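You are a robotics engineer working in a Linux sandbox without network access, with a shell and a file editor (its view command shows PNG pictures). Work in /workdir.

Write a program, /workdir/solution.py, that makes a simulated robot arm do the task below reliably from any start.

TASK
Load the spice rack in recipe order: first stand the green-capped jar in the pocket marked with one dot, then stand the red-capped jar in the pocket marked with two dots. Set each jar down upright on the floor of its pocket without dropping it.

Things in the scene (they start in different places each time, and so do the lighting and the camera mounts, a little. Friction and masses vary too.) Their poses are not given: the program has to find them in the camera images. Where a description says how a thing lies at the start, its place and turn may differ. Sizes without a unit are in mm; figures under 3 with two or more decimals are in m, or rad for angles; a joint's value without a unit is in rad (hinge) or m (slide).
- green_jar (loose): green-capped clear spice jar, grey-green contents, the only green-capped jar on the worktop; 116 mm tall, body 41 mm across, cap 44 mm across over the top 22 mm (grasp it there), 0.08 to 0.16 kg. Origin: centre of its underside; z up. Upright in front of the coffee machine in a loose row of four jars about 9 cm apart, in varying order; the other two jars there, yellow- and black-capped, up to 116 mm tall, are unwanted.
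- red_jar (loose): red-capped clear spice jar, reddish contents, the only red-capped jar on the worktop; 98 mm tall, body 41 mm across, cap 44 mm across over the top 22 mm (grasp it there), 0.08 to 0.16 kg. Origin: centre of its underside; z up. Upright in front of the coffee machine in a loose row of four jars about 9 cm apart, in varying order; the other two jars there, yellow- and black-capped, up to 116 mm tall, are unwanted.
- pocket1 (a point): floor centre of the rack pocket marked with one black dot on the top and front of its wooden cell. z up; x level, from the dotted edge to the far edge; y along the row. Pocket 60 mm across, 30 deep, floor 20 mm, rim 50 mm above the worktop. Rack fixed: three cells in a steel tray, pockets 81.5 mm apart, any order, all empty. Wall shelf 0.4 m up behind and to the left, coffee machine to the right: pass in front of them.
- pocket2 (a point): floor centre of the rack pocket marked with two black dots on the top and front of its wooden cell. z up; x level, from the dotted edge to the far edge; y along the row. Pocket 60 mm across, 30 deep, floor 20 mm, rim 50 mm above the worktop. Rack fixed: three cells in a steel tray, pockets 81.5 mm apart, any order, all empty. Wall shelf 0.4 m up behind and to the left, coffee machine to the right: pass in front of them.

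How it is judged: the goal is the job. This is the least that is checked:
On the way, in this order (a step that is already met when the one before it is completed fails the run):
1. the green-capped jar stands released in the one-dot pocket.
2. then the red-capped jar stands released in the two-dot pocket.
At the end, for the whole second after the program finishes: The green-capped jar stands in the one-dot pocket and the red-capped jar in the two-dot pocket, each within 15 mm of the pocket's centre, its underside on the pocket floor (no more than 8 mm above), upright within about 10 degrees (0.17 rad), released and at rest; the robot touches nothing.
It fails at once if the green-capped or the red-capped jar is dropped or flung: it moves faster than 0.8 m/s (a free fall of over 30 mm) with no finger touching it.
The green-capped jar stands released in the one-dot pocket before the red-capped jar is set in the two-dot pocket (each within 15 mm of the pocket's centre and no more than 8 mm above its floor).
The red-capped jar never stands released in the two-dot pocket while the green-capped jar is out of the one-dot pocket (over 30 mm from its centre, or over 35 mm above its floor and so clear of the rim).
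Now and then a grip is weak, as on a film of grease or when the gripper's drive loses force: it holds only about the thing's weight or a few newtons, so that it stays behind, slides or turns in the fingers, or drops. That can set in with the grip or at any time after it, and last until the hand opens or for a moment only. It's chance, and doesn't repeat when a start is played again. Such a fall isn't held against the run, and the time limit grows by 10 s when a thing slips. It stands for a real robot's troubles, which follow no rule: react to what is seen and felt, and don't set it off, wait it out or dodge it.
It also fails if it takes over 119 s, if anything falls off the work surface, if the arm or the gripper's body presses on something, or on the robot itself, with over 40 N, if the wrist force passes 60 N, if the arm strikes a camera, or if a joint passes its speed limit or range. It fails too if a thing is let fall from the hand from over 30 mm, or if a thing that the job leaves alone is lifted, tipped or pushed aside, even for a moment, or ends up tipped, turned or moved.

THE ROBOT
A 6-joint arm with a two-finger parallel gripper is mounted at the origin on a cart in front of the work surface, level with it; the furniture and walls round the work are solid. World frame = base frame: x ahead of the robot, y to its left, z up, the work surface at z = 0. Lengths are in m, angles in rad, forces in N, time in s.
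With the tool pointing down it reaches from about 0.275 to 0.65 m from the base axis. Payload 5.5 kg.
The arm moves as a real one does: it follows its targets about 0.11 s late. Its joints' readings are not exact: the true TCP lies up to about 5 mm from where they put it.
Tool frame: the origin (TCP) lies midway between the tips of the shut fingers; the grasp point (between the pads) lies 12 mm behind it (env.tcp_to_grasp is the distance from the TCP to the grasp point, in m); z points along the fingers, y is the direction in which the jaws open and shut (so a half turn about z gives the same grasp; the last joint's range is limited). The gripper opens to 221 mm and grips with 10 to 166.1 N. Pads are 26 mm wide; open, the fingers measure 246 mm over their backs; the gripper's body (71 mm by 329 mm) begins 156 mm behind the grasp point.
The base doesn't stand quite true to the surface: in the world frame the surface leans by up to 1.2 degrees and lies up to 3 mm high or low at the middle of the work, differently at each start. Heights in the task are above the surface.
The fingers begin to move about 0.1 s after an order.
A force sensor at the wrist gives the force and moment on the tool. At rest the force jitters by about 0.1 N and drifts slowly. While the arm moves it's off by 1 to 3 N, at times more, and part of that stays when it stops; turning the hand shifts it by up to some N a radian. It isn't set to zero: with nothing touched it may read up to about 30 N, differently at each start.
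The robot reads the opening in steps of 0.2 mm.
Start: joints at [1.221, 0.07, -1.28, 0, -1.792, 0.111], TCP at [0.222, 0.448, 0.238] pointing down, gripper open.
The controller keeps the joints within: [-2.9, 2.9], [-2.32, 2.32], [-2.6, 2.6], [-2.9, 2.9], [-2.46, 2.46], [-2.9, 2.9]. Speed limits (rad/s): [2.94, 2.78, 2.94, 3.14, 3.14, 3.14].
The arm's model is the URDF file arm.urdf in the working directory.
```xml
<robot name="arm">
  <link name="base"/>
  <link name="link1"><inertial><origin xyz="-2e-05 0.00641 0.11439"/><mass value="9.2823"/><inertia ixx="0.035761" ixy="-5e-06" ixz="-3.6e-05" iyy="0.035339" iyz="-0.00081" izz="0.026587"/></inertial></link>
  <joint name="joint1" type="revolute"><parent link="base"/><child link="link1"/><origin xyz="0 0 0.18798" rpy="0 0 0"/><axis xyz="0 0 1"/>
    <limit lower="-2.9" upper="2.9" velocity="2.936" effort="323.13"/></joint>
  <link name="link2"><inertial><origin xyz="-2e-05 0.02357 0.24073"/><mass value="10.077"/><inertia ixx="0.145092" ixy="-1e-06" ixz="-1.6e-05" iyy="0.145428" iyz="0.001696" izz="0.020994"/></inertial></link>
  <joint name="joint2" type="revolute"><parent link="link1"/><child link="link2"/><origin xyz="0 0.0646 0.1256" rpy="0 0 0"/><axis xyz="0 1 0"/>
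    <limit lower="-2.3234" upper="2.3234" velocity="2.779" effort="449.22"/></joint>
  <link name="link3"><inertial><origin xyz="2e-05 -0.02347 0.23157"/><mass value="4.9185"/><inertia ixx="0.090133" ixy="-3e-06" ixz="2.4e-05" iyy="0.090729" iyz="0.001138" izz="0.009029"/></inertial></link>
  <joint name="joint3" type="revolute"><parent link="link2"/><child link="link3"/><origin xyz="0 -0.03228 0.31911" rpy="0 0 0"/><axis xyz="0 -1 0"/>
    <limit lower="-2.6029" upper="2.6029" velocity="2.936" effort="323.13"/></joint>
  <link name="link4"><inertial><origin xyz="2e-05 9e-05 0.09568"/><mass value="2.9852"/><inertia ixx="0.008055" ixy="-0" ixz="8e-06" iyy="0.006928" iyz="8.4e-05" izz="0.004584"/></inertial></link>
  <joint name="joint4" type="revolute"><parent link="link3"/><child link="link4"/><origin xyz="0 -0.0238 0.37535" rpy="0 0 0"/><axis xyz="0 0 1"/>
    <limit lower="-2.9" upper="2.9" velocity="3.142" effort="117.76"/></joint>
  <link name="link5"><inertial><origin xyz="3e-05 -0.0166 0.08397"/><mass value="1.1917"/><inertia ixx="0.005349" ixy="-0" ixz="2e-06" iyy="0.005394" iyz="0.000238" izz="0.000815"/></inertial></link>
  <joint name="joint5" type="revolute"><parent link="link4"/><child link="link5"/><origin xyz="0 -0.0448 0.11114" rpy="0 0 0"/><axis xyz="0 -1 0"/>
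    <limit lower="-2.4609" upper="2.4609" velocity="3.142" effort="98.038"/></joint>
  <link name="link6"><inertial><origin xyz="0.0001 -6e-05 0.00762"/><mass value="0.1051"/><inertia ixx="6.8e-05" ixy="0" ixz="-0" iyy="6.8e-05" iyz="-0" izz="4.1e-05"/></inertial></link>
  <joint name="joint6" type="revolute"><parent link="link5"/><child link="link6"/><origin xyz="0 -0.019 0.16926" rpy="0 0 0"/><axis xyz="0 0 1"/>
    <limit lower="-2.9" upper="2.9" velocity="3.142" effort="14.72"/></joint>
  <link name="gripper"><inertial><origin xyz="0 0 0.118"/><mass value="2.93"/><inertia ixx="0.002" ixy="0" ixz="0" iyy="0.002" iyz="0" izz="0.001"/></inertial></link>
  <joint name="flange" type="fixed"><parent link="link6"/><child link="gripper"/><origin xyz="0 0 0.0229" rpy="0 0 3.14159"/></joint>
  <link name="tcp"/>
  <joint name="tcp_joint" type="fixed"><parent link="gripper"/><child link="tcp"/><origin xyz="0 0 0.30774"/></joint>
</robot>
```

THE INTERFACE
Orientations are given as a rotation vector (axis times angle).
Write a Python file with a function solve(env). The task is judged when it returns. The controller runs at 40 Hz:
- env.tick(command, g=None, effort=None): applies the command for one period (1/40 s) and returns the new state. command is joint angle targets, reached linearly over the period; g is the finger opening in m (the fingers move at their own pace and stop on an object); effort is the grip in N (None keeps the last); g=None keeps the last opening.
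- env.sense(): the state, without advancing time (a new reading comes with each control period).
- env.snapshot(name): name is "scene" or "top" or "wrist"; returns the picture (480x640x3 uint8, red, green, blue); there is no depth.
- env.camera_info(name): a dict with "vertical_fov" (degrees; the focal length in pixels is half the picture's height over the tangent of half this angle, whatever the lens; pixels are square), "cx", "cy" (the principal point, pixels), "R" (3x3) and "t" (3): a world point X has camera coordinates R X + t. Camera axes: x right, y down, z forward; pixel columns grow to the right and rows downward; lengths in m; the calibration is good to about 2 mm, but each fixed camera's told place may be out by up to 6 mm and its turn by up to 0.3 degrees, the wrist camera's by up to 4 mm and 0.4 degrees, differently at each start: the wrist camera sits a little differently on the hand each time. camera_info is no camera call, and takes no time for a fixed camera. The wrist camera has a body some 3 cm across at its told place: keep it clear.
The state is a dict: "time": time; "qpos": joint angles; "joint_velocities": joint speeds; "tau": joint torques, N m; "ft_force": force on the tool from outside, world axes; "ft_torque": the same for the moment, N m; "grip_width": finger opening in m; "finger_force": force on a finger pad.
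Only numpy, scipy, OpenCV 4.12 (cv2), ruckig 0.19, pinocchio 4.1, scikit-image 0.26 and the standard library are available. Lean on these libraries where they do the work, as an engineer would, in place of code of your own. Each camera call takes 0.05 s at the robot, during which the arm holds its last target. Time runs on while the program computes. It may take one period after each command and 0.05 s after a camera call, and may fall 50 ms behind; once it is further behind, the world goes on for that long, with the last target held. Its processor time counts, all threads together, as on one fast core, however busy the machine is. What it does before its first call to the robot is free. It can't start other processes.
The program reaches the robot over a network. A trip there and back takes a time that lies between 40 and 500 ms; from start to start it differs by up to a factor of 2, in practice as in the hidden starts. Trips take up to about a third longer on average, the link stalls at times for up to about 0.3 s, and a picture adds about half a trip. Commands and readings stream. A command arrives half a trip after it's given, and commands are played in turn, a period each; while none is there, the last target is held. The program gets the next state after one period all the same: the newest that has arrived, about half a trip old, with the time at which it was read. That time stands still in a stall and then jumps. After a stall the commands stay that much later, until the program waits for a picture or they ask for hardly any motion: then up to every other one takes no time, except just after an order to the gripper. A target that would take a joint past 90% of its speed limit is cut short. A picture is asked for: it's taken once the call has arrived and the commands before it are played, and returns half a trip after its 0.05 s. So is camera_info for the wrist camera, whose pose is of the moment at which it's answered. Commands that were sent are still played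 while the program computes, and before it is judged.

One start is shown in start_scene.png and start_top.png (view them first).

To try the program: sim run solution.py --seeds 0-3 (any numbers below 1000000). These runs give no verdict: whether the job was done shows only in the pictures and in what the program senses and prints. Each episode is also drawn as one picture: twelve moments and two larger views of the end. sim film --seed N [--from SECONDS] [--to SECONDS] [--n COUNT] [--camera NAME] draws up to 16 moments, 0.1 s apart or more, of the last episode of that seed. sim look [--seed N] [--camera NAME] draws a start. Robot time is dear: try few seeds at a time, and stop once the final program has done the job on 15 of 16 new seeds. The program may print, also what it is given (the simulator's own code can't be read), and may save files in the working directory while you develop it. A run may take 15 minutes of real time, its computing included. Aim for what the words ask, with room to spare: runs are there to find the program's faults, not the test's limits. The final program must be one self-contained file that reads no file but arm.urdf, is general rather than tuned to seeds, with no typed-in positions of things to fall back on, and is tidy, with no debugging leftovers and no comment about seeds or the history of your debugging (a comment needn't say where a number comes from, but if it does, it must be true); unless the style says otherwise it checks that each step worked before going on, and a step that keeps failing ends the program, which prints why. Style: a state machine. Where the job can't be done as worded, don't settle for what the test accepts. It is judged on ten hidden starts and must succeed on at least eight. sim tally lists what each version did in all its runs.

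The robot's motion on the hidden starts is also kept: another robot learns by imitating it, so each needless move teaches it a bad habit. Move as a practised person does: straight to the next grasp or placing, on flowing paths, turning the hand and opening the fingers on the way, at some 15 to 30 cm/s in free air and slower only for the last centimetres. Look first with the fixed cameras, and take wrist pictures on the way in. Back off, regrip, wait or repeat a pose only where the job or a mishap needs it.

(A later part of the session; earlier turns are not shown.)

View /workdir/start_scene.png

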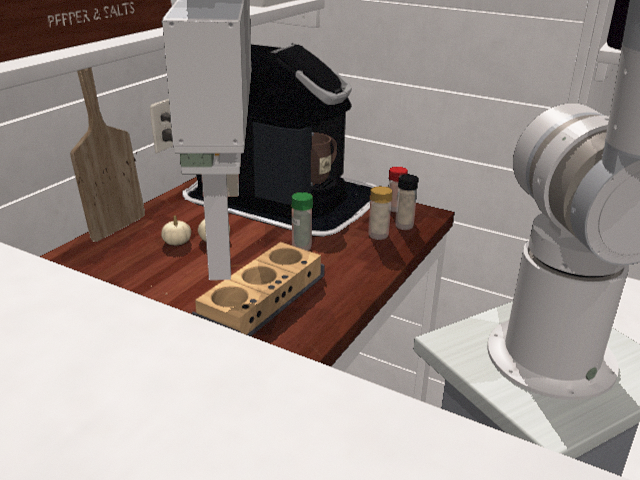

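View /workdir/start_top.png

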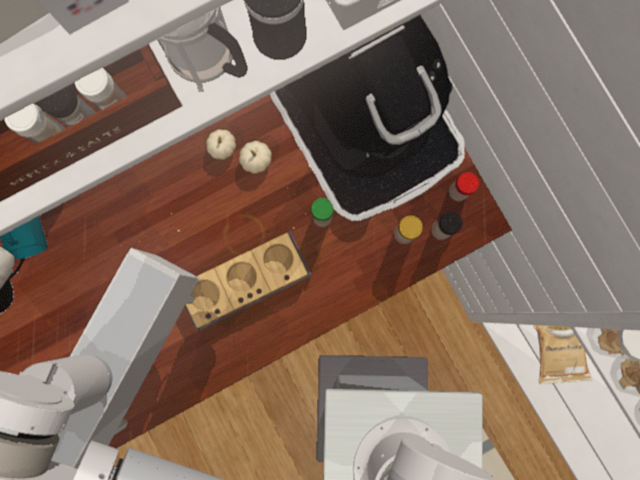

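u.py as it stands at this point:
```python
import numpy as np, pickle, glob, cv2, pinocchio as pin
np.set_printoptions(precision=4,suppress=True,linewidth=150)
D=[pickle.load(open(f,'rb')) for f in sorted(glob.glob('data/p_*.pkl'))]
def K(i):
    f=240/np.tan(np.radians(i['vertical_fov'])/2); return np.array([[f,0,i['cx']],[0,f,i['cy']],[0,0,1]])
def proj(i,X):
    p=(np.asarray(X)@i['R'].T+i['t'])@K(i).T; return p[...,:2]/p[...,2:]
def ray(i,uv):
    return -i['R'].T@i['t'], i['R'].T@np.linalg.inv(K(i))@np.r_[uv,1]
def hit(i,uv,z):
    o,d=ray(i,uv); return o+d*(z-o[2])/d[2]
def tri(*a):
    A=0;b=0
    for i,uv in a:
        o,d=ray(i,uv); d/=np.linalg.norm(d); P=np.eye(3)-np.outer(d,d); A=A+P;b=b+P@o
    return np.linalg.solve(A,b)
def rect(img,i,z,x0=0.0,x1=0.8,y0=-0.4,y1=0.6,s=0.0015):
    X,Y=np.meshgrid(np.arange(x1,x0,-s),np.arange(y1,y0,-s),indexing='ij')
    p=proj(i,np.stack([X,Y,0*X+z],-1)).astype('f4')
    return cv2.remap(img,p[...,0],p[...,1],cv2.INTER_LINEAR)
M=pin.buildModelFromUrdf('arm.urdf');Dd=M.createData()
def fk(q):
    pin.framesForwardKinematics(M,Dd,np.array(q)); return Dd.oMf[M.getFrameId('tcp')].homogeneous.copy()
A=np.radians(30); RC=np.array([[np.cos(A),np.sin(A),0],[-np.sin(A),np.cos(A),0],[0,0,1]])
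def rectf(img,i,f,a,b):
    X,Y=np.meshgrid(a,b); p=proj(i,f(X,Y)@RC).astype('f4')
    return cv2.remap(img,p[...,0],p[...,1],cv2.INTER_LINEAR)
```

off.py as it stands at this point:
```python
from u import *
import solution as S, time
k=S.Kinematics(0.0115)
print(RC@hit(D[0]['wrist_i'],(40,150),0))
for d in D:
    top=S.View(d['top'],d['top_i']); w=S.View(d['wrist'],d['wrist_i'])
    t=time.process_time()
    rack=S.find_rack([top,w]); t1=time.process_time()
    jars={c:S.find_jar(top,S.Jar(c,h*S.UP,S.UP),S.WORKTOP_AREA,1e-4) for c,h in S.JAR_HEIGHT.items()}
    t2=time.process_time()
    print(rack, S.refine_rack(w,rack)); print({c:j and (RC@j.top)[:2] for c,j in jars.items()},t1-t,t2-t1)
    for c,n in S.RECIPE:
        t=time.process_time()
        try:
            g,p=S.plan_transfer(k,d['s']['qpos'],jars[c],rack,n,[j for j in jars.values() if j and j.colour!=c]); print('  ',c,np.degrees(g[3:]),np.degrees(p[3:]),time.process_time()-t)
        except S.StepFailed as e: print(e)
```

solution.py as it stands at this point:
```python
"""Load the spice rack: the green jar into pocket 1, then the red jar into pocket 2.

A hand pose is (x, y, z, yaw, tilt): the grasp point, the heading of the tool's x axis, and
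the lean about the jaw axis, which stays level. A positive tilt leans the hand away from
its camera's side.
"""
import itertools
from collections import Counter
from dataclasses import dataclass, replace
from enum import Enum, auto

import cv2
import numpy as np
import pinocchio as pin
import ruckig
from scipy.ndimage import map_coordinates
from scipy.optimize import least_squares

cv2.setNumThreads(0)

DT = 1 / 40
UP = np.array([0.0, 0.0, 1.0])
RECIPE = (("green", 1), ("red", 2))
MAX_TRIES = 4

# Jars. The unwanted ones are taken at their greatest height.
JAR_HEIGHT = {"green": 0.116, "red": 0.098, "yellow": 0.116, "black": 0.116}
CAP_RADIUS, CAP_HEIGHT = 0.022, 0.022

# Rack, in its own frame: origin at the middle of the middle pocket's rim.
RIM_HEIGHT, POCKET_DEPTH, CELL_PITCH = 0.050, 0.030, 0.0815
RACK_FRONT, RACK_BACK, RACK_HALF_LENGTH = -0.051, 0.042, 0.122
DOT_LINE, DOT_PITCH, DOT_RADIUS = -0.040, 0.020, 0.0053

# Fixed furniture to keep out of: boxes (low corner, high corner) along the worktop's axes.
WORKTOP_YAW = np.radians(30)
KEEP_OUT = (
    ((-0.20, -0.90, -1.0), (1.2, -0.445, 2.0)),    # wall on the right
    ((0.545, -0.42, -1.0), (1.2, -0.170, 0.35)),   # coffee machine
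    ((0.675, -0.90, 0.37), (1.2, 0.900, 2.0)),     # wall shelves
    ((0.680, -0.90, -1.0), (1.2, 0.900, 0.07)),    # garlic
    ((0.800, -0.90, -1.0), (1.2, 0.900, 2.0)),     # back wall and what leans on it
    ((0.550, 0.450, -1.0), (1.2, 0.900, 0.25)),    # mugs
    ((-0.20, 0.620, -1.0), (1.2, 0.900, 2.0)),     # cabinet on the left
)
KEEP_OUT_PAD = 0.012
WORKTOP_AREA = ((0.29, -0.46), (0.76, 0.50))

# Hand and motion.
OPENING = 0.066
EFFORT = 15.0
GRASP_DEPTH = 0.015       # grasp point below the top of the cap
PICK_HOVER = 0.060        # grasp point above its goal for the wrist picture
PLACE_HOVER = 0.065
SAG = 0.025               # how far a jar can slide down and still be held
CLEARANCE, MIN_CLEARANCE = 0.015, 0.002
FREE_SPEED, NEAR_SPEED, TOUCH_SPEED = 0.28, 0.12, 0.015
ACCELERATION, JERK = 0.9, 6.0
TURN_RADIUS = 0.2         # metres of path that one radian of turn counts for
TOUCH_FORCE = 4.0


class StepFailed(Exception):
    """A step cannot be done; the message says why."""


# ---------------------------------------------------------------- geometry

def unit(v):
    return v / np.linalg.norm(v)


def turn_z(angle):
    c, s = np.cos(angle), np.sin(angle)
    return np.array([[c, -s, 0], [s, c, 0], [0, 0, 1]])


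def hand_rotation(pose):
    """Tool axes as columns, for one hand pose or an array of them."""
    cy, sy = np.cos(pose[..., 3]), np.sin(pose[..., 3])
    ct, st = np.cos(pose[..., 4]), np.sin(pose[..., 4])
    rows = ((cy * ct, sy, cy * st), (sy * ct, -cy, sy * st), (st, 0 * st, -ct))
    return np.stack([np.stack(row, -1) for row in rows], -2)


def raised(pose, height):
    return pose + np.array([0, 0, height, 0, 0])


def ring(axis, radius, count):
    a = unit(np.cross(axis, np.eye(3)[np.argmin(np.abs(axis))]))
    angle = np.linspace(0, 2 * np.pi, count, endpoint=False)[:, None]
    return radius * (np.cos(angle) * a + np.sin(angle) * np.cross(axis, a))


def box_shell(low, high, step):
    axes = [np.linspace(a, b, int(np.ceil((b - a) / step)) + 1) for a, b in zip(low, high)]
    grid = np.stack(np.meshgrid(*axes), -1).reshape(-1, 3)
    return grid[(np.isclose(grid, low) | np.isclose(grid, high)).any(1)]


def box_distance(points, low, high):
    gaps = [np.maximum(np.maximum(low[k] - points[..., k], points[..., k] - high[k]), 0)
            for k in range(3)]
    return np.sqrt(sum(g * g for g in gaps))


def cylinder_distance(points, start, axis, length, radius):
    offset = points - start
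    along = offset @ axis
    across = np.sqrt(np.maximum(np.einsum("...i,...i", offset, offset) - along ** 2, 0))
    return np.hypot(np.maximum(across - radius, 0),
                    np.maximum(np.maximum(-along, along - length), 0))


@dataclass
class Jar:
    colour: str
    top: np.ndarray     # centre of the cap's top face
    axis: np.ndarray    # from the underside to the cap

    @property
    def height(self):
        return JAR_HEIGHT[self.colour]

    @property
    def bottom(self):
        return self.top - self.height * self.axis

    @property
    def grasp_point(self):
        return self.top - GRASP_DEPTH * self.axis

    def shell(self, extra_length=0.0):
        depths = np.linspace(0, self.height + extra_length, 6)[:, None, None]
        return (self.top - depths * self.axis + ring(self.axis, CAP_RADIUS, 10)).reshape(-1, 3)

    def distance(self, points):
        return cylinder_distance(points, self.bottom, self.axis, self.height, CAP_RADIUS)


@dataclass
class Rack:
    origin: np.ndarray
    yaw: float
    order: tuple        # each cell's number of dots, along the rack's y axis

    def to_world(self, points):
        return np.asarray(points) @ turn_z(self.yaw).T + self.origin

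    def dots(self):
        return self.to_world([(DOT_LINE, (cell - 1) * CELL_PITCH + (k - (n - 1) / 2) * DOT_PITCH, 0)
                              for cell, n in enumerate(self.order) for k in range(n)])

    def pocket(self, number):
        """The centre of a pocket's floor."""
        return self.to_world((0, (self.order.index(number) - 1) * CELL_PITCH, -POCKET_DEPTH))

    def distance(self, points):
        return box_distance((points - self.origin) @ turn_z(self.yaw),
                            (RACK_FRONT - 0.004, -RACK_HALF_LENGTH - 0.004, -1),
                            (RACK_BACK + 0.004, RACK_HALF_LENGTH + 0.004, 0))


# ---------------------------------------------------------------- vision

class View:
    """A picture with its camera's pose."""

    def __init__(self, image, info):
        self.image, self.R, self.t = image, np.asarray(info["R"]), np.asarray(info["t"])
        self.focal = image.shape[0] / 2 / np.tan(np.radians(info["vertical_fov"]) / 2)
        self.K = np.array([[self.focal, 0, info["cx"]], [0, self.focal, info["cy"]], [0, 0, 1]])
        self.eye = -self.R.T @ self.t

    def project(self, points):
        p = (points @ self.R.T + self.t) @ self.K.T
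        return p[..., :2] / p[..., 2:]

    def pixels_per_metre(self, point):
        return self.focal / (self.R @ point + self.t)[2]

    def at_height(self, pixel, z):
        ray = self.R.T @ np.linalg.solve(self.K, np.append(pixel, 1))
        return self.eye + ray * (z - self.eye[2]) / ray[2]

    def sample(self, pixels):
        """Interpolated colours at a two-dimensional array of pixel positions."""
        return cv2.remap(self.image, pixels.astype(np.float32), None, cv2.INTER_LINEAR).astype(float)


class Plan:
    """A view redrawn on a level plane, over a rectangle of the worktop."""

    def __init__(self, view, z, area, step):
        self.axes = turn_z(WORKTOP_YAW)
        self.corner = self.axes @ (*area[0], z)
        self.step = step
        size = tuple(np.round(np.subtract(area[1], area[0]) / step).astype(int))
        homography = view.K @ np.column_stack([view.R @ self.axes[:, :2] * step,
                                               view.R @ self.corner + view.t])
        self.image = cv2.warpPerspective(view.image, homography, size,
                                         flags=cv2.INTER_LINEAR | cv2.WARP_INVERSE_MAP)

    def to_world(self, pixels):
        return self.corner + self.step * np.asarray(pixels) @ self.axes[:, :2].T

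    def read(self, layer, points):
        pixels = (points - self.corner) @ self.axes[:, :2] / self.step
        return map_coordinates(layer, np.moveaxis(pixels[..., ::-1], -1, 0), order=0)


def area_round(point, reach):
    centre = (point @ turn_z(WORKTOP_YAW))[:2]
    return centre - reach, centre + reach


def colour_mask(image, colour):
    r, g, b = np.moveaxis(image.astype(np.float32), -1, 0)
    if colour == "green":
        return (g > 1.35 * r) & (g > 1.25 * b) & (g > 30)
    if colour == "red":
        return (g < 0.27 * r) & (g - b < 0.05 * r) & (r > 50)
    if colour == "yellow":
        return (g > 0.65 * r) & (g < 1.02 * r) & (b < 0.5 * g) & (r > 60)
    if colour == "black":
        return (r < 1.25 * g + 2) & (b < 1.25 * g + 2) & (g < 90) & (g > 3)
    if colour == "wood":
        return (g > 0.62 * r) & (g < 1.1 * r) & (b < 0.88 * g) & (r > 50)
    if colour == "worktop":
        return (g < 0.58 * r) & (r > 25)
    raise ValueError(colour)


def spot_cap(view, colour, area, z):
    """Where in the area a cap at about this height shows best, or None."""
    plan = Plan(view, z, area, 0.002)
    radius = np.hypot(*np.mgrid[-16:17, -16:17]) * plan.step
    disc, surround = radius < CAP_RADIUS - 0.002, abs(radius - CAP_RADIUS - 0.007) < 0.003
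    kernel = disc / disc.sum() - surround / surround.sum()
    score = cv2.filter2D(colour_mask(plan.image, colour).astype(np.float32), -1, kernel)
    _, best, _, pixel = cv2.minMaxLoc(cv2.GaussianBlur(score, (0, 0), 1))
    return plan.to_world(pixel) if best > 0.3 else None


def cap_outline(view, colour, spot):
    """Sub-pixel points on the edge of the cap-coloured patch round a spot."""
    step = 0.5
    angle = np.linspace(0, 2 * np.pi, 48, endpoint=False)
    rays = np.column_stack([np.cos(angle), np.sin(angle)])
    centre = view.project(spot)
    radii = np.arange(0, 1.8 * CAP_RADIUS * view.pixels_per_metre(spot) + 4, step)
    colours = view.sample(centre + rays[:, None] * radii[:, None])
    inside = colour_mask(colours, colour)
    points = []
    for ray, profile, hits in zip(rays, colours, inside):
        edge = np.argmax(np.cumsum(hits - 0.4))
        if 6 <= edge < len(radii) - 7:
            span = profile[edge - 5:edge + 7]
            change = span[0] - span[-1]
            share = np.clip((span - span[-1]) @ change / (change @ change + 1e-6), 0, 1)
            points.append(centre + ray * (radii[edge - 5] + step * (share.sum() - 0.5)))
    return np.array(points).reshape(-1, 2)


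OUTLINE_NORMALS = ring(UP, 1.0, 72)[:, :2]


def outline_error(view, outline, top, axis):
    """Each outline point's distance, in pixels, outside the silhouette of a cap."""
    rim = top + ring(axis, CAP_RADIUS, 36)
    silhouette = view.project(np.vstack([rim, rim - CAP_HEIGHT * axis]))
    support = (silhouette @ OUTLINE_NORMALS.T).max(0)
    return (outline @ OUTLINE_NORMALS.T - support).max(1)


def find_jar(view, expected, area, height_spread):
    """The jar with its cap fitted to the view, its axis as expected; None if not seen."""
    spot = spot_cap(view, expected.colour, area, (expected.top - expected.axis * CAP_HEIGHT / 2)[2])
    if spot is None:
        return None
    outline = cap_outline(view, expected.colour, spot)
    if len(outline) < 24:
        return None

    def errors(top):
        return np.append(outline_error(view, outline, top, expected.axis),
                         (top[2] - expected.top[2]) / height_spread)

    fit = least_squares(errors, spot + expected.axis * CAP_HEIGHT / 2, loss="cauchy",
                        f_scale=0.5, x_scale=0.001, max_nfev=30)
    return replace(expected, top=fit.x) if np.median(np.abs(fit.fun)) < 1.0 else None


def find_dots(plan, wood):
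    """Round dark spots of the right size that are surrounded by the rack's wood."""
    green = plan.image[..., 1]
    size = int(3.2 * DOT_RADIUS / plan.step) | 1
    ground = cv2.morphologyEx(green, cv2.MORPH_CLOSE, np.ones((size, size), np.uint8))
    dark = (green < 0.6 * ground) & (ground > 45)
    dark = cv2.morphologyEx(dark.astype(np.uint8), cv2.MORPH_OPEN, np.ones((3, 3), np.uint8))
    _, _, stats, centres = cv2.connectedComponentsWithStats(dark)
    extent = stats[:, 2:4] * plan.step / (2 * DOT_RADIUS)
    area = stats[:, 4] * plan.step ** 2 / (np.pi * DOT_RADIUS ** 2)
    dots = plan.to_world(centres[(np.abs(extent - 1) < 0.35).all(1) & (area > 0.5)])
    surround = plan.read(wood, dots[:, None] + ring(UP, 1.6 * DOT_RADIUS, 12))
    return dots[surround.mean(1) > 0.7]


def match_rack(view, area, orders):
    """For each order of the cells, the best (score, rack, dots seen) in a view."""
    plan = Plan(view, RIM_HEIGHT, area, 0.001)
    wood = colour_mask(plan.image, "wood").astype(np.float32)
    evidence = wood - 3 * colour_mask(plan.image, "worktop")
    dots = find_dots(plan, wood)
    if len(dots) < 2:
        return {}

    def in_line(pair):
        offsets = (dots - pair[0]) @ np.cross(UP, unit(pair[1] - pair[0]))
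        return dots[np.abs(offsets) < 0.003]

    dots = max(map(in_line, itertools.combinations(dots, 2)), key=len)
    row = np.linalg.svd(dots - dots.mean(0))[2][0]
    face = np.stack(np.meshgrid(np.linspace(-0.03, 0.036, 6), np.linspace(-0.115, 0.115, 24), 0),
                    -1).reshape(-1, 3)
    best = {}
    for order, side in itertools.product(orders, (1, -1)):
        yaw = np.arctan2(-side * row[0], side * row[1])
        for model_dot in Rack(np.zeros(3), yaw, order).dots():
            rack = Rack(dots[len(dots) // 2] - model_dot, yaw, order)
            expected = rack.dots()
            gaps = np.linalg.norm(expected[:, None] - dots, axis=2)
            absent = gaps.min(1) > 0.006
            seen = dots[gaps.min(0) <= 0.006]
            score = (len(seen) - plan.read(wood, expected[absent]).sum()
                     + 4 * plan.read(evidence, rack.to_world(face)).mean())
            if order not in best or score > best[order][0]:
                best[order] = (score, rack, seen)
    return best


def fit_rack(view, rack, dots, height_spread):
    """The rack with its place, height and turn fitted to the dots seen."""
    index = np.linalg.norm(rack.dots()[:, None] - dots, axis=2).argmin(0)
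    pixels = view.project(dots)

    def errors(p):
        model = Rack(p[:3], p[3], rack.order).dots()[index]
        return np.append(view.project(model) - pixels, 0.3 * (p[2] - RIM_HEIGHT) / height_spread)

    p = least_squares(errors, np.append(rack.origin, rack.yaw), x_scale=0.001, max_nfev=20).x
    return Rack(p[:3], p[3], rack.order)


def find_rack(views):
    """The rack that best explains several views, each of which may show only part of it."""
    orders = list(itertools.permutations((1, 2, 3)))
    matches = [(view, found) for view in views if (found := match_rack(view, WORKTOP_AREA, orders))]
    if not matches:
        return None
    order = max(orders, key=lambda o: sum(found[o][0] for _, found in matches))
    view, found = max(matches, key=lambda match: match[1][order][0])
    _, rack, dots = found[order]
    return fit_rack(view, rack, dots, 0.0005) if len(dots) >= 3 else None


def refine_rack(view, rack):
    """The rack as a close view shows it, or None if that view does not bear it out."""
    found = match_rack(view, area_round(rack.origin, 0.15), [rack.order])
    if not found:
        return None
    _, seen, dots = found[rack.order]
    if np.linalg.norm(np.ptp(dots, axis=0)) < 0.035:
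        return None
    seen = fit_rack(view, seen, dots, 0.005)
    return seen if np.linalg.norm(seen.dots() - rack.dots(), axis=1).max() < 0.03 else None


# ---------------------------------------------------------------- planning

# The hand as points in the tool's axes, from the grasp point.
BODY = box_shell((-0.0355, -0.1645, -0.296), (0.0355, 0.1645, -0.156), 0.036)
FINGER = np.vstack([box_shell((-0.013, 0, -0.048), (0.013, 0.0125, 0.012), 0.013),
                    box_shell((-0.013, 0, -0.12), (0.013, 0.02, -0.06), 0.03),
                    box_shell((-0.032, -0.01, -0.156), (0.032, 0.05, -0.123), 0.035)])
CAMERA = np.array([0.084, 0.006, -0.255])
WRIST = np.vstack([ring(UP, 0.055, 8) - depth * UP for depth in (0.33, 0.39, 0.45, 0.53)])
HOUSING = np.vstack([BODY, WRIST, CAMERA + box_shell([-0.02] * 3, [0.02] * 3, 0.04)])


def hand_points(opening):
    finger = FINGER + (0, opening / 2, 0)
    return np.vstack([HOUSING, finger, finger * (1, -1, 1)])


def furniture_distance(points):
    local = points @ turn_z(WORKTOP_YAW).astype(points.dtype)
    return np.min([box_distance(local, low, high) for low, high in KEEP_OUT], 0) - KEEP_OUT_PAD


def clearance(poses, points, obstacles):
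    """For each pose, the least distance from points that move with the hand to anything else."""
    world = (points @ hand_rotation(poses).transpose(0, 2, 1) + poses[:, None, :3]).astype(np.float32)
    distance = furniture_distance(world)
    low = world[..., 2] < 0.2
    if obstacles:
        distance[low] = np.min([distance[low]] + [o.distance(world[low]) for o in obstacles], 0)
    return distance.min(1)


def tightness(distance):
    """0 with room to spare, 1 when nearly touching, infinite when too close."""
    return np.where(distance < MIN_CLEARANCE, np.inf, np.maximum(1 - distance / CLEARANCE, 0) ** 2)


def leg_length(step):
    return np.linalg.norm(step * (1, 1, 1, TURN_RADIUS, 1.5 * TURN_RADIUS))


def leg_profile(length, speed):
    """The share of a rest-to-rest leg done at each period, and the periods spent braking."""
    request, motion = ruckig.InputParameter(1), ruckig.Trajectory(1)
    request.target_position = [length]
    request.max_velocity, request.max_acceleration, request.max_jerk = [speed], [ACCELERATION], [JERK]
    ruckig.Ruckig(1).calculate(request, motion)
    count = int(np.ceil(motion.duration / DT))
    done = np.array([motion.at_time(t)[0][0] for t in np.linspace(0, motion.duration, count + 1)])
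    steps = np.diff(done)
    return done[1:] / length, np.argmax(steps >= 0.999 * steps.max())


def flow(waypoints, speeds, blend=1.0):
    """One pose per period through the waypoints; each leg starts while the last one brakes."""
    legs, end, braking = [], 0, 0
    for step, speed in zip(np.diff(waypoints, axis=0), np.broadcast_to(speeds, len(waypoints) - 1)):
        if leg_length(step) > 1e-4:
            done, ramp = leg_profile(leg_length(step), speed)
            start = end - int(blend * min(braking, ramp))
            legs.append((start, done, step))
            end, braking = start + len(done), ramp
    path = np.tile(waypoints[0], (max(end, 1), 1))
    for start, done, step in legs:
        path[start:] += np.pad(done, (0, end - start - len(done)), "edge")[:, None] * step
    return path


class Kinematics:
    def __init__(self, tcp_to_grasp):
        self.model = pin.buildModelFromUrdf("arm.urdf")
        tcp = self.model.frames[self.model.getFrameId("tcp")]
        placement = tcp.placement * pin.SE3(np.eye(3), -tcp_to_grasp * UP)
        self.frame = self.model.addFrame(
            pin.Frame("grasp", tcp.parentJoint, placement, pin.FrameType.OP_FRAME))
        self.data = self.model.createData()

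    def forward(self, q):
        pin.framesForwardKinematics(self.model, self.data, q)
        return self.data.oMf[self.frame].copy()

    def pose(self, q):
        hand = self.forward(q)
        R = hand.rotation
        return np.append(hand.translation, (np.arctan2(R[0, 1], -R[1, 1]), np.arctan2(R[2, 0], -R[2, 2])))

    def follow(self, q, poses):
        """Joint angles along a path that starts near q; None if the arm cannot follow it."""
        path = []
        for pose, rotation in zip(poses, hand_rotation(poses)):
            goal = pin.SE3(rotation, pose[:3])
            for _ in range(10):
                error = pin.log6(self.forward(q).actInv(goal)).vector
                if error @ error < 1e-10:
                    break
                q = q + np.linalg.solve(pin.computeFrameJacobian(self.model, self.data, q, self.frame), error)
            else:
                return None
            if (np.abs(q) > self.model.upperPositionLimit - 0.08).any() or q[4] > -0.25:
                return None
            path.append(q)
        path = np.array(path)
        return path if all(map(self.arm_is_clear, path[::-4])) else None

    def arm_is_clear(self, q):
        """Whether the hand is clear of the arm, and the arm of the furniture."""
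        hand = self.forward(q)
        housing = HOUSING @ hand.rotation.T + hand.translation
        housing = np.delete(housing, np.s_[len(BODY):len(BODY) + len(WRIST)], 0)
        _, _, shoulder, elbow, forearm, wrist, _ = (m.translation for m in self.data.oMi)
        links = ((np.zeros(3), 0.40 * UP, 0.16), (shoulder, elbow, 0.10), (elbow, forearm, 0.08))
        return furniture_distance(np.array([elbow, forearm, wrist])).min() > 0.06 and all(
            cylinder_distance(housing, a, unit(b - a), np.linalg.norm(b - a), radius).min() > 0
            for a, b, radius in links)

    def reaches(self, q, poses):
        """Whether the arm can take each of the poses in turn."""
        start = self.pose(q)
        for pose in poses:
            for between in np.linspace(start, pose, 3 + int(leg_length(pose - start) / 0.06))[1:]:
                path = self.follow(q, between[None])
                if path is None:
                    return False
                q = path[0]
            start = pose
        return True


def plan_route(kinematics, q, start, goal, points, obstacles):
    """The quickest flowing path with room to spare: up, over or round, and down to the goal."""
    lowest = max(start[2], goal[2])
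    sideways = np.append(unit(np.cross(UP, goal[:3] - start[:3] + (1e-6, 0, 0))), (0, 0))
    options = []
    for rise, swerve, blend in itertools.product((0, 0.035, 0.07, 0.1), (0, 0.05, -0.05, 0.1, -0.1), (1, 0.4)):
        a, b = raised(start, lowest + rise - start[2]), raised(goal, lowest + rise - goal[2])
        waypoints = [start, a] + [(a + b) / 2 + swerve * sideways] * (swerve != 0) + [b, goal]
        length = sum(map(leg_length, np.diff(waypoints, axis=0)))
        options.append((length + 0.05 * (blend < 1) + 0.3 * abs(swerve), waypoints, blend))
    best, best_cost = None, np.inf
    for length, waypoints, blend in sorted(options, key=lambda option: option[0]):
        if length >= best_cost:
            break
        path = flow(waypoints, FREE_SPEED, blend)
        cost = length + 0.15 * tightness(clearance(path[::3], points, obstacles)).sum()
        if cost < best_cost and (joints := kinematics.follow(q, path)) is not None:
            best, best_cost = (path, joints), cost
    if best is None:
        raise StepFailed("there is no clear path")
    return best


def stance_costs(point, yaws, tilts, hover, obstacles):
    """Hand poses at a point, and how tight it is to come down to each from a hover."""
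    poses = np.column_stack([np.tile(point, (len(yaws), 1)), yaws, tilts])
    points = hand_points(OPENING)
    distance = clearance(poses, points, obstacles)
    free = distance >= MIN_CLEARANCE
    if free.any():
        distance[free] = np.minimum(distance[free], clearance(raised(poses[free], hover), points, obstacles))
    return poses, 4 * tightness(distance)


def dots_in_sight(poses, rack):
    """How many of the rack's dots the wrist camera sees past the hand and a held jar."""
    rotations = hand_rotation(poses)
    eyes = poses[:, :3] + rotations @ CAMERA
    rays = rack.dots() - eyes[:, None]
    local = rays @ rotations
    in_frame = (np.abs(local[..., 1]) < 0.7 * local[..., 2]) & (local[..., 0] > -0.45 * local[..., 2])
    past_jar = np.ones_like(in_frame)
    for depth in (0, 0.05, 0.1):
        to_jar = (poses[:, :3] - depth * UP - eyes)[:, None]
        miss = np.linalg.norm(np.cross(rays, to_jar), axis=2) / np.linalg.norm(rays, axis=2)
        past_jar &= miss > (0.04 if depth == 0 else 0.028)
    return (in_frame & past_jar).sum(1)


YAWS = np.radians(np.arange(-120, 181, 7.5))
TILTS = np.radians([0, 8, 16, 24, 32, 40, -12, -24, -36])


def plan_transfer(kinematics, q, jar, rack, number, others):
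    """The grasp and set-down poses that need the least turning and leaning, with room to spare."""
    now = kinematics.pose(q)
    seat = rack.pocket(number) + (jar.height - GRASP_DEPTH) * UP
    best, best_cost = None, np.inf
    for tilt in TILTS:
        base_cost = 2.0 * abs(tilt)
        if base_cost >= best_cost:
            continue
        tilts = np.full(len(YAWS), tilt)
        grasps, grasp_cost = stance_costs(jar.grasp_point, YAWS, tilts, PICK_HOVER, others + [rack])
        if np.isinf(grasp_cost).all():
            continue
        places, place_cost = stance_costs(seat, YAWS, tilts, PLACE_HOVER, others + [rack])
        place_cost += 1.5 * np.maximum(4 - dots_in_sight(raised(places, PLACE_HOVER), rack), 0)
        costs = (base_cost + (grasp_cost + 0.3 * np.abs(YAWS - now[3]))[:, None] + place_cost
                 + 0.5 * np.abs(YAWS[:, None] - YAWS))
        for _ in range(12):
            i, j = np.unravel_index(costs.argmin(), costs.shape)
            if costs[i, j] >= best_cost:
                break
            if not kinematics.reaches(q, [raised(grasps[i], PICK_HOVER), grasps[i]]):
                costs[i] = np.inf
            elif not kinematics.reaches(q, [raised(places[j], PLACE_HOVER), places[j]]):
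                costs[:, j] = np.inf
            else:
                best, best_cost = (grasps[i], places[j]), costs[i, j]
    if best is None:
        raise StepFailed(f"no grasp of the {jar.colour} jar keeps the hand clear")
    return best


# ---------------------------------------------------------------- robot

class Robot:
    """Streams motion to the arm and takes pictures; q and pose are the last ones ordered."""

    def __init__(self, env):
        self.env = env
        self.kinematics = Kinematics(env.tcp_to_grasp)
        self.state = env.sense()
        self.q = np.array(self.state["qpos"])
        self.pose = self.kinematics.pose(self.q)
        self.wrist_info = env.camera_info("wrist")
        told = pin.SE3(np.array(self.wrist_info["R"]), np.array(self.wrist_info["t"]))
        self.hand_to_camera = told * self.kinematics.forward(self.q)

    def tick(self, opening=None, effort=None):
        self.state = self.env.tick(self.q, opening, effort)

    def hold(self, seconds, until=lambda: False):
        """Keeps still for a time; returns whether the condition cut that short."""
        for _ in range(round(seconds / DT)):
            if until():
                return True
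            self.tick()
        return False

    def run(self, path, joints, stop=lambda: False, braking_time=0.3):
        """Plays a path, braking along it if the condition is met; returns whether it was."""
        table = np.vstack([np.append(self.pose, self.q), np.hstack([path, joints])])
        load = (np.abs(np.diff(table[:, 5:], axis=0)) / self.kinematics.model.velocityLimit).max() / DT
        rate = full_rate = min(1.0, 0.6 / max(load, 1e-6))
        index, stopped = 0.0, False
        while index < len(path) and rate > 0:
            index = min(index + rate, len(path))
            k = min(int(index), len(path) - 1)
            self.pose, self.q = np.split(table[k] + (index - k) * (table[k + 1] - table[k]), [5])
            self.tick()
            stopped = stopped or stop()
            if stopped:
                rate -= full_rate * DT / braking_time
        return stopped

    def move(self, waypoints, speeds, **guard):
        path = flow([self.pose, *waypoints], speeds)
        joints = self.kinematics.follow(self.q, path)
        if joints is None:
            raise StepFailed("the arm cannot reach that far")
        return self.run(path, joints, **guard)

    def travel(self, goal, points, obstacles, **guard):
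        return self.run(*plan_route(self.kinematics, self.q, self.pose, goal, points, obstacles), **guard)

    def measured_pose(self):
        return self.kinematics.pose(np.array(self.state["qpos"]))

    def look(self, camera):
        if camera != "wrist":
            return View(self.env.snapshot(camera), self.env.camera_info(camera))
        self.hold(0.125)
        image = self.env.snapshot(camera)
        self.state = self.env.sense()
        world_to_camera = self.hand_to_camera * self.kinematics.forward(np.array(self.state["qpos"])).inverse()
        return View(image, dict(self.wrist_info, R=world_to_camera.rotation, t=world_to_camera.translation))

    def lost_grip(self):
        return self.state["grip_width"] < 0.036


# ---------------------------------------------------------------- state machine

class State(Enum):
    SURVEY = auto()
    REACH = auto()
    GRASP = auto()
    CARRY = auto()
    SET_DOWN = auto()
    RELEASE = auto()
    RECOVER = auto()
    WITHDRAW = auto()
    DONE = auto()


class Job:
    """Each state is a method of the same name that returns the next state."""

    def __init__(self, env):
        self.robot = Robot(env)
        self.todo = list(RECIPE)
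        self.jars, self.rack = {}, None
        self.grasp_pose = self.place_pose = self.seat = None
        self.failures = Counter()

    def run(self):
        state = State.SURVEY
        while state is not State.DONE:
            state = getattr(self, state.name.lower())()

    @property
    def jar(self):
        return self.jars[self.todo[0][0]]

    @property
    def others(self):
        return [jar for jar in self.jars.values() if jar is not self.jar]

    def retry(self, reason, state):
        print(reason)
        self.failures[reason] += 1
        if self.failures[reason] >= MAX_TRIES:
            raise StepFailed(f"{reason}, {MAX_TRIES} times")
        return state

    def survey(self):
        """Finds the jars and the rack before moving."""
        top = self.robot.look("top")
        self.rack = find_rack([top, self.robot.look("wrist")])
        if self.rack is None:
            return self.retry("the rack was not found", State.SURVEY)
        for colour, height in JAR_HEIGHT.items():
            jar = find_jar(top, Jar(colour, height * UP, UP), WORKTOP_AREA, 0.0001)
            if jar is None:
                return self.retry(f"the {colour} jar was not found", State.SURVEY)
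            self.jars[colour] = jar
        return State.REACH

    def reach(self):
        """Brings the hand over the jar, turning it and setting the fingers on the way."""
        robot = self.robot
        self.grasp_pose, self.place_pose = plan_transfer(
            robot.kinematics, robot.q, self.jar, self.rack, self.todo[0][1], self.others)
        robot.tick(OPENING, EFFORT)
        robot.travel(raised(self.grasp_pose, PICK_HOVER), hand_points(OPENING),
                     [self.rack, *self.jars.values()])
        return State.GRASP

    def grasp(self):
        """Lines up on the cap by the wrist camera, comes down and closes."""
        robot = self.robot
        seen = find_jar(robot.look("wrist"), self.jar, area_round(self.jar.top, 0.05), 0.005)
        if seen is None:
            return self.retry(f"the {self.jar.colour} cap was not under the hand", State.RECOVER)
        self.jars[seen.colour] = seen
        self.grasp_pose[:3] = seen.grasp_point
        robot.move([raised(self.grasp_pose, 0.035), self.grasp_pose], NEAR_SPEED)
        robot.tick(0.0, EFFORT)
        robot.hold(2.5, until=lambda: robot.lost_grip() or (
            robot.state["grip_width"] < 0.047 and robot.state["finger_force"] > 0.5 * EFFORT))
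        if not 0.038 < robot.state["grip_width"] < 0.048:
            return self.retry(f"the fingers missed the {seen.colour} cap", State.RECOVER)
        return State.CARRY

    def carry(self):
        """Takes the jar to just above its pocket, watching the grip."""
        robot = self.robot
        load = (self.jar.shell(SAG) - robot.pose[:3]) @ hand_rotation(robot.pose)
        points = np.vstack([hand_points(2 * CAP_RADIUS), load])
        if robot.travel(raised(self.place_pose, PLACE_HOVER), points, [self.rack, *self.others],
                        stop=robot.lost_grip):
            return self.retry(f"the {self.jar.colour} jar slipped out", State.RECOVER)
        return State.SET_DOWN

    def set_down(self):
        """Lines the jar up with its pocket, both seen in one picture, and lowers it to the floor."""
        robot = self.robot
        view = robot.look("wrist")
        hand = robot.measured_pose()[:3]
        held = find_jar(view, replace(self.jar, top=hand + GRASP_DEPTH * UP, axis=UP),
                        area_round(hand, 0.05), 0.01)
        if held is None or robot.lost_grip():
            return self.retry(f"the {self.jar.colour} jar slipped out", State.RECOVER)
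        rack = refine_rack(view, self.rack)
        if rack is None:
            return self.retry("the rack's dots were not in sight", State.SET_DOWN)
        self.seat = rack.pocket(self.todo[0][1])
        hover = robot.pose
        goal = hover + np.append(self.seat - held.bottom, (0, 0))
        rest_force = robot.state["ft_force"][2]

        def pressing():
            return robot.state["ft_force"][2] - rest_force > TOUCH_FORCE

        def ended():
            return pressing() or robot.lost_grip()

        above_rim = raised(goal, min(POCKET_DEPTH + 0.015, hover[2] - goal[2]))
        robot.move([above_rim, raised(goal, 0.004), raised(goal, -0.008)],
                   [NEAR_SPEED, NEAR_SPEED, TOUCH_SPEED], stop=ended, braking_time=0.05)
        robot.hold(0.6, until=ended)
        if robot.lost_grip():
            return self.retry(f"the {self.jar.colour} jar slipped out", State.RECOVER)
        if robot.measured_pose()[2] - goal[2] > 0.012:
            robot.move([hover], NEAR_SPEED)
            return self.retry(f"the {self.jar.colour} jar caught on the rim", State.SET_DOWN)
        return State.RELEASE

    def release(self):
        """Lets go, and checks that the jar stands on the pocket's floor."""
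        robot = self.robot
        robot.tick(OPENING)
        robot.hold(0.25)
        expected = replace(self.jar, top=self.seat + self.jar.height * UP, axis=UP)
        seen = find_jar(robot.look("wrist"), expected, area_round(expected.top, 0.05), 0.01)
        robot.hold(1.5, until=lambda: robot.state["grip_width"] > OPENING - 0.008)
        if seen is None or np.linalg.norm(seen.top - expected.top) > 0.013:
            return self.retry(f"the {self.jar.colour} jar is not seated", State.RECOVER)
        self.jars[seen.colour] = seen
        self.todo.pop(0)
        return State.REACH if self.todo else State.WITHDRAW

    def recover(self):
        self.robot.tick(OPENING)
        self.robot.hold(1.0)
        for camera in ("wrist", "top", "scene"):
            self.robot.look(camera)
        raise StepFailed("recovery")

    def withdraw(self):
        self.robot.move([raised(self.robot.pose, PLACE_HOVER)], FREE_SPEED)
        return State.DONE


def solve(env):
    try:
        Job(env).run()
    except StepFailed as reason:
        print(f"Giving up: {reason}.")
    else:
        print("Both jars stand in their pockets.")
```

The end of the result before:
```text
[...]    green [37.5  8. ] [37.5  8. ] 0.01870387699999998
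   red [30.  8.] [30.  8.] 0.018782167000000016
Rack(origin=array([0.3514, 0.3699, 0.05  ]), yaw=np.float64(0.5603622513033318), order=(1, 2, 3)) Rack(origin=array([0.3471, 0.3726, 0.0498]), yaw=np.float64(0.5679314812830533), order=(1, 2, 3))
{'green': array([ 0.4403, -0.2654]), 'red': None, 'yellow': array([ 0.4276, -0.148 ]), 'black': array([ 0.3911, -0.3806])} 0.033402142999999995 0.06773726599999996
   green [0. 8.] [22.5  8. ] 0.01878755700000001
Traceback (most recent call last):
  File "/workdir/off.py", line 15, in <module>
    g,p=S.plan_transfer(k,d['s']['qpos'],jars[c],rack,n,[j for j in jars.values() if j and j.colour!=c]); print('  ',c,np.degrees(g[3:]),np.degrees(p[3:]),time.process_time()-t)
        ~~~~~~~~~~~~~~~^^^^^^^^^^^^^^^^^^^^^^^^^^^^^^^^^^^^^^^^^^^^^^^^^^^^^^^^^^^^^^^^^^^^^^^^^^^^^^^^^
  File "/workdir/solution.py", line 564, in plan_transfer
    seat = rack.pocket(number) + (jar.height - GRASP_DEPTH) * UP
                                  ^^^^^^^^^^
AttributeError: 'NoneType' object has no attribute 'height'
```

```bash
cd /workdir; cat > t.py <<'E'
from u import *
import solution as S
rows=[]
for d in D:
    top=S.View(d['top'],d['top_i']); col=[]
    for c,h in S.JAR_HEIGHT.items():
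        sp=S.spot_cap(top,c,S.WORKTOP_AREA,h-0.011)
        if sp is None: print('none',c); col.append(np.zeros((200,200,3),'u1')); continue
        o=S.cap_outline(top,c,sp); p=top.project(sp).round().astype(int)
        r=cv2.resize(d['top'][p[1]-20:p[1]+20,p[0]-20:p[0]+20],None,fx=5,fy=5,interpolation=0)
        for a in o: cv2.circle(r,tuple(((a-p+20.5)*5).astype(int)),1,(0,255,255))
        col.append(r); print(c,d['top'][p[1],p[0]],len(o),end=' ')
    print(); rows.append(np.vstack(col))
cv2.imwrite('m.png',np.hstack(rows)[...,::-1])
E
python t.py
```

View /workdir/m.png

```text
green [ 57 147  60] 48 red [185  30  22] 48 yellow [192 152  52] 48 black [33 32 28] 43 
green [ 51 143  67] 48 red [178  24  30] 48 yellow [185 148  56] 48 black [32 28 27] 48 
green [ 55 144  68] 48 red [179  24  27] 48 yellow [187 150  59] 48 black [34 33 31] 47 
green [ 51 141  61] 48 red [181  17  18] 48 yellow [187 150  54] 48 black [31 30 27] 45 
green [ 56 160  65] 48 red [205  26  20] 48 yellow [213 171  60] 48 black [36 34 33] 48 
green [ 58 162  72] 48 red [202  29  25] 48 yellow [209 172  63] 48 black [36 33 32] 43 
green [ 65 158  74] 48 red [195  35  28] 48 yellow [205 167  69] 48 black [52 41 37] 48 
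green [ 61 159  74] 48 red [196  27  26] 48 yellow [204 168  65] 48 black [36 36 34] 42
```

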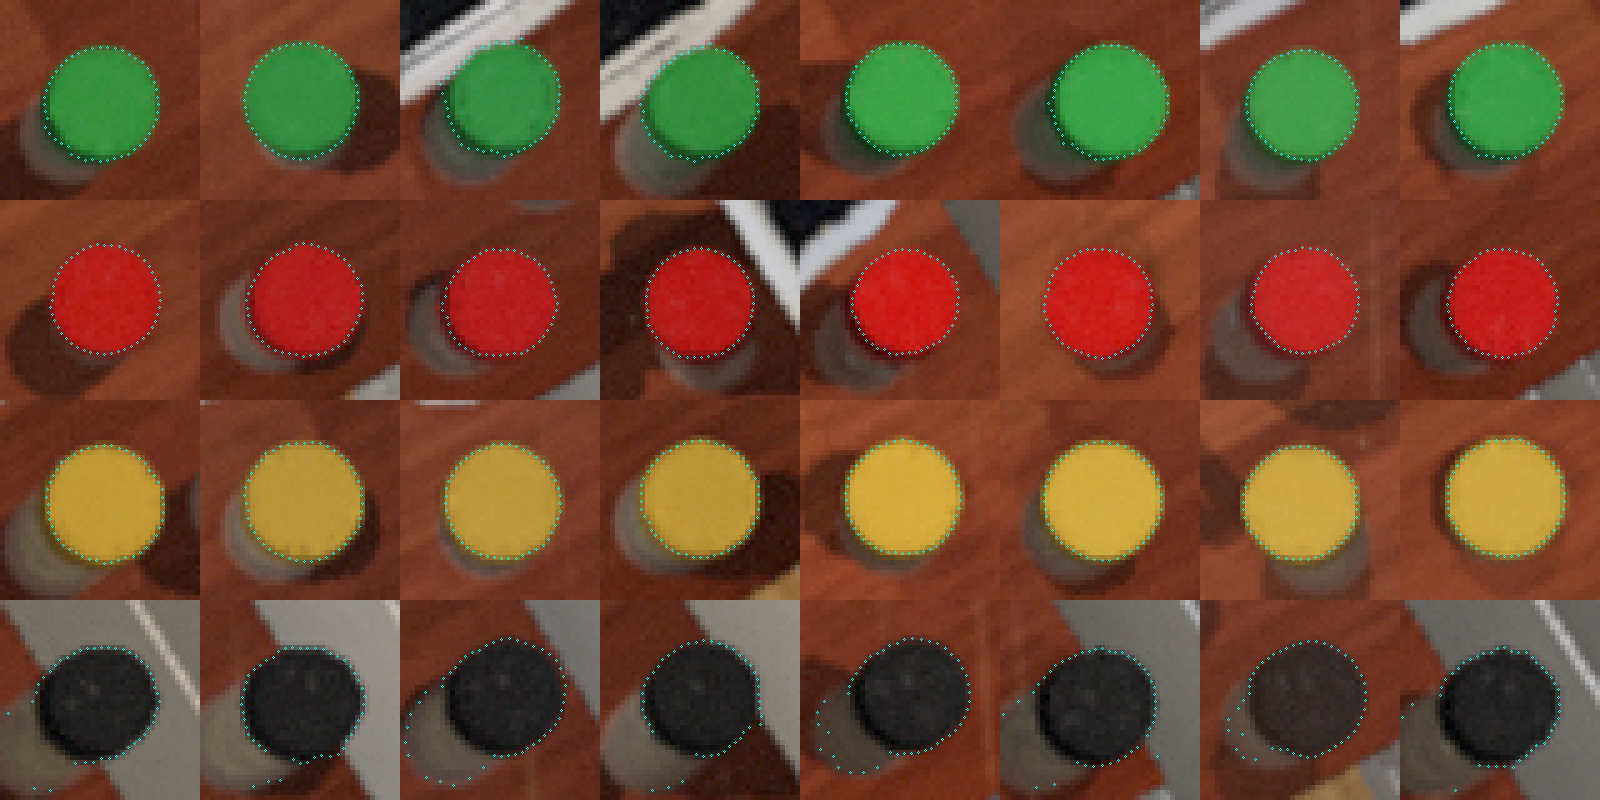

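```bash
cd /workdir; python - <<'E'
s=open('solution.py').read()
s=s.replace("(r < 1.25 * g + 2) & (b < 1.25 * g + 2) & (g < 90) & (g > 3)","(r < 1.45 * g + 2) & (g < 60) & (g > 3)")
s=s.replace("""            jar = find_jar(top, Jar(colour, height * UP, UP), WORKTOP_AREA, 0.0001)
            if jar is None:
                return self.retry(f"the {colour} jar was not found", State.SURVEY)
            self.jars[colour] = jar
""","""            spot = spot_cap(top, colour, WORKTOP_AREA, height - CAP_HEIGHT / 2)
            if spot is None:
                return self.retry(f"the {colour} jar was not found", State.SURVEY)
            self.jars[colour] = Jar(colour, spot + CAP_HEIGHT / 2 * UP, UP)
""")
s=s.replace("""    def errors(top):
        return np.append(outline_error(view, outline, top, expected.axis),
                         (top[2] - expected.top[2]) / height_spread)

    fit = least_squares(errors, spot + expected.axis * CAP_HEIGHT / 2, loss="cauchy",
                        f_scale=0.5, x_scale=0.001, max_nfev=30)
    return replace(expected, top=fit.x) if np.median(np.abs(fit.fun)) < 1.0 else None
""","""    guess = spot + expected.axis * CAP_HEIGHT / 2

    def errors(shift):
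        return np.append(outline_error(view, outline, guess + shift, expected.axis), shift[2] / height_spread)

    fit = least_squares(errors, np.zeros(3), loss="soft_l1", f_scale=0.4, x_scale=0.005, max_nfev=20, ftol=1e-4)
    return replace(expected, top=guess + fit.x) if np.median(np.abs(fit.fun)) < 1.0 else None
""")
open('solution.py','w').write(s)
s=open('off.py').read()
s=s.replace("S.find_jar(top,S.Jar(c,h*S.UP,S.UP),S.WORKTOP_AREA,1e-4)","S.Jar(c,S.spot_cap(top,c,S.WORKTOP_AREA,h-.011)+.011*S.UP,S.UP)")
open('off.py','w').write(s)
E
OMP_NUM_THREADS=1 python off.py
cat > wrap.py <<'E'


import pickle as _pk, time as _tm, os as _os
_solve = solve
_L = dict(views=[], ticks=[], states=[])
def _patch():
    look, tick = Robot.look, Robot.tick
    def _look(self, cam):
        v = look(self, cam)
        _L['views'].append(dict(cam=cam, image=v.image, R=v.R, t=v.t, K=v.K, state=dict(self.state), pose=self.pose.copy(), mpose=self.measured_pose(), st=_L['states'][-1][0]))
        return v
    def _tick(self, *a, **k):
        tick(self, *a, **k); _L['ticks'].append((self.pose.copy(), self.q.copy(), dict(self.state)))
    Robot.look, Robot.tick = _look, _tick
    for s in State:
        n = s.name.lower()
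        if hasattr(Job, n):
            def mk(n, f):
                def g(self):
                    _L['states'].append((n, len(_L['ticks']), self.robot.state['time']))
                    r = f(self); st = self.robot.state
                    j = self.jar if self.todo and self.jars else None
                    print(f"{st['time']:5.1f} {n:9s} pose", np.round(self.robot.pose[:3], 4), np.round(np.degrees(self.robot.pose[3:])), f"w {st['grip_width']:.4f} ff {st['finger_force']:.1f} fz {st['ft_force'][2]:.1f}", j and np.round(j.top, 4), np.round(self.seat, 4) if n == 'set_down' and self.seat is not None else '')
                    return r
                return g
            setattr(Job, n, mk(n, getattr(Job, n)))
_patch()
def solve(env):
    name = 'data/r_%d.pkl' % (_tm.time_ns() // 1000000 % 100000000)
    try:
        _solve(env)
    finally:
        print(name); _pk.dump(_L, open(name, 'wb'))
E
cat solution.py wrap.py > dev.py; sim run dev.py --seeds 0-1
```

```text
[0.2974 0.6065 0.    ]
Rack(origin=array([0.4148, 0.3628, 0.0499]), yaw=np.float64(0.6634903744106369), order=(2, 3, 1)) Rack(origin=array([0.4151, 0.3624, 0.0491]), yaw=np.float64(0.6628284539625836), order=(2, 3, 1))
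{'green': array([ 0.406, -0.216]), 'red': array([ 0.424, -0.07 ]), 'yellow': array([ 0.414, -0.332]), 'black': array([ 0.39 , -0.406])} 0.052484061000000026 0.03638619399999998
   green [52.5  0. ] [52.5  0. ] 0.011575445000000018
   red [37.5  8. ] [37.5  8. ] 0.020837098
Rack(origin=array([0.4129, 0.387 , 0.05  ]), yaw=np.float64(0.4139794411290439), order=(3, 1, 2)) Rack(origin=array([0.4032, 0.3803, 0.0543]), yaw=np.float64(0.4196885632872071), order=(3, 1, 2))
{'green': array([ 0.454, -0.05 ]), 'red': array([ 0.356, -0.25 ]), 'yellow': array([ 0.418, -0.202]), 'black': array([ 0.37, -0.4 ])} 0.04536334799999997 0.03547748300000009
   green [37.5  8. ] [37.5  8. ] 0.019620937000000005
   red [30.  8.] [30.  8.] 0.019790677999999895
Rack(origin=array([0.3514, 0.3699, 0.05  ]), yaw=np.float64(0.5603622513033318), order=(1, 2, 3)) Rack(origin=array([0.3471, 0.3726, 0.0498]), yaw=np.float64(0.5679314812830533), order=(1, 2, 3))
{'green': array([ 0.438, -0.266]), 'red': array([ 0.35 , -0.318]), 'yellow': array([ 0.428, -0.148]), 'black': array([ 0.392, -0.38 ])} 0.03826000400000007 0.034998323999999914
   green [0. 8.] [22.5  8. ] 0.02150468800000005
   red [142.5   0. ] [150.   0.] 0.02176601899999997
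Rack(origin=array([0.3901, 0.3109, 0.0501]), yaw=np.float64(0.43279653165949283), order=(2, 1, 3)) Rack(origin=array([0.3816, 0.3018, 0.0503]), yaw=np.float64(0.4403270452401749), order=(2, 1, 3))
{'green': array([ 0.448, -0.304]), 'red': array([ 0.576, -0.098]), 'yellow': array([ 0.358, -0.232]), 'black': array([ 0.412, -0.39 ])} 0.04063401599999994 0.036477664000000076
   green [165. -36.] [165. -36.] 0.04627851900000002
   red [165. -24.] [165. -24.] 0.05313657999999999
Rack(origin=array([0.4031, 0.2876, 0.0499]), yaw=np.float64(0.48166509890236936), order=(3, 1, 2)) None
{'green': array([ 0.394, -0.224]), 'red': array([ 0.44 , -0.372]), 'yellow': array([ 0.428, -0.13 ]), 'black': array([ 0.36 , -0.334])} 0.033392352999999986 0.03547273299999998
   green [52.5  0. ] [52.5  0. ] 0.01145738400000007
no grasp of the red jar keeps the hand clear
Rack(origin=array([0.4847, 0.3535, 0.05  ]), yaw=np.float64(0.42581845547408675), order=(2, 3, 1)) Rack(origin=array([0.4856, 0.3511, 0.0493]), yaw=np.float64(0.43948280791473154), order=(2, 3, 1))
{'green': array([ 0.354, -0.288]), 'red': array([ 0.454, -0.028]), 'yellow': array([ 0.394, -0.214]), 'black': array([ 0.35, -0.39])} 0.038640635000000145 0.036702693999999925
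   green [-7.5 16. ] [15. 16.] 0.034770594000000044
   red [172.5 -24. ] [172.5 -24. ] 0.05368324099999988
Rack(origin=array([0.3682, 0.2134, 0.0501]), yaw=np.float64(0.5122723355714262), order=(2, 1, 3)) Rack(origin=array([0.3658, 0.2074, 0.0525]), yaw=np.float64(0.5123462862512385), order=(2, 1, 3))
{'green': array([ 0.424, -0.252]), 'red': array([ 0.386, -0.36 ]), 'yellow': array([ 0.568, -0.04 ]), 'black': array([ 0.346, -0.254])} 0.037179733999999964 0.035270783999999944
   green [30.  8.] [30.  8.] 0.031026731999999946
   red [150. -24.] [150. -24.] 0.04500748600000004
Rack(origin=array([0.4362, 0.4281, 0.0509]), yaw=np.float64(0.4761581254304706), order=(1, 2, 3)) Rack(origin=array([0.4354, 0.4287, 0.0541]), yaw=np.float64(0.47626380522614603), order=(1, 2, 3))
{'green': array([ 0.436, -0.172]), 'red': array([ 0.35 , -0.288]), 'yellow': array([ 0.408, -0.064]), 'black': array([ 0.39 , -0.412])} 0.039221906000000084 0.03463194299999994
   green [52.5 16. ] [52.5 16. ] 0.028115351000000066
   red [-7.5 16. ] [30. 16.] 0.040666346000000075
seed 0: ran (24.82 s, 0.24 s of it while the program computed)
  peaks (forces smoothed over 0.04 s; joint_speed as a share of its limit): {'wrist_N': 18.0, 'joint_speed': 0.27}
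  printed:
      1.0 survey    pose [0.2222 0.4476 0.2494] [64. -0.] w 0.2211 ff 0.0 fz -12.3 [0.4182 0.1837 0.116 ] 
      3.2 reach     pose [0.4182 0.1837 0.161 ] [38.  8.] w 0.0660 ff 0.0 fz -12.0 [0.4182 0.1837 0.116 ] 
      5.3 grasp     pose [0.4059 0.1805 0.0884] [38.  8.] w 0.0428 ff 15.0 fz -10.5 [0.4059 0.1805 0.1034] 
      7.3 carry     pose [0.4129 0.387  0.186 ] [38.  8.] w 0.0428 ff 15.0 fz -11.4 [0.4059 0.1805 0.1034] 
     10.1 set_down  pose [0.401  0.383  0.1152] [38.  8.] w 0.0428 ff 15.0 fz -12.4 [0.4059 0.1805 0.1034] [0.4015 0.3828 0.0246]
     10.9 release   pose [0.401  0.383  0.1152] [38.  8.] w 0.0660 ff 0.0 fz -11.3 [ 0.4333 -0.0385  0.098 ] 
     13.7 reach     pose [ 0.4333 -0.0385  0.143 ] [23.  8.] w 0.0660 ff 0.0 fz -8.8 [ 0.4333 -0.0385  0.098 ] 
     15.7 grasp     pose [ 0.4205 -0.0378  0.0644] [22.  8.] w 0.0428 ff 14.9 fz -10.9 [ 0.4205 -0.0378  0.0794] 
     19.3 carry     pose [0.3802 0.4616 0.168 ] [22.  8.] w 0.0428 ff 15.0 fz -13.7 [ 0.4205 -0.0378  0.0794] 
     21.8 set_down  pose [0.3676 0.4553 0.0931] [22.  8.] w 0.0428 ff 15.0 fz -1.5 [ 0.4205 -0.0378  0.0794] [0.3692 0.4568 0.0236]
     22.6 release   pose [0.3676 0.4553 0.0931] [22.  8.] w 0.0660 ff 0.0 fz -11.4 None 
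     23.3 withdraw  pose [0.3676 0.4553 0.1581] [22.  8.] w 0.0660 ff 0.0 fz -10.4 None 
    Both jars stand in their pockets.
    data/r_21641211.pkl
seed 1: ran (17.2 s, 0.11 s of it while the program computed)
  peaks (forces smoothed over 0.04 s; joint_speed as a share of its limit): {'wrist_N': 6.63, 'joint_speed': 0.23}
  printed:
      1.3 survey    pose [0.2222 0.4476 0.2494] [64. -0.] w 0.2211 ff 0.0 fz -3.1 [0.4596 0.0159 0.116 ] 
      4.1 reach     pose [0.4596 0.0159 0.161 ] [53. -0.] w 0.0660 ff 0.0 fz -2.5 [0.4596 0.0159 0.116 ] 
      6.3 grasp     pose [0.4529 0.0072 0.0838] [53.  0.] w 0.0428 ff 15.0 fz -2.4 [0.4529 0.0072 0.0988] 
      9.2 carry     pose [0.3646 0.427  0.1859] [53.  0.] w 0.0428 ff 15.0 fz -4.4 [0.4529 0.0072 0.0988] 
     12.1 set_down  pose [0.3669 0.4276 0.1113] [53.  0.] w 0.0428 ff 15.0 fz -4.5 [0.4529 0.0072 0.0988] [0.3637 0.4296 0.0207]
    the green jar is not seated
     13.1 release   pose [0.3669 0.4276 0.1113] [53.  0.] w 0.0660 ff 0.0 fz -2.8 [0.4529 0.0072 0.0988] 
    Giving up: recovery.
    data/r_21641210.pkl
seed 0 drawn, picture: /workdir/pics/film_10_0.png
seed 1 drawn, picture: /workdir/pics/film_10_1.png
2 run
```

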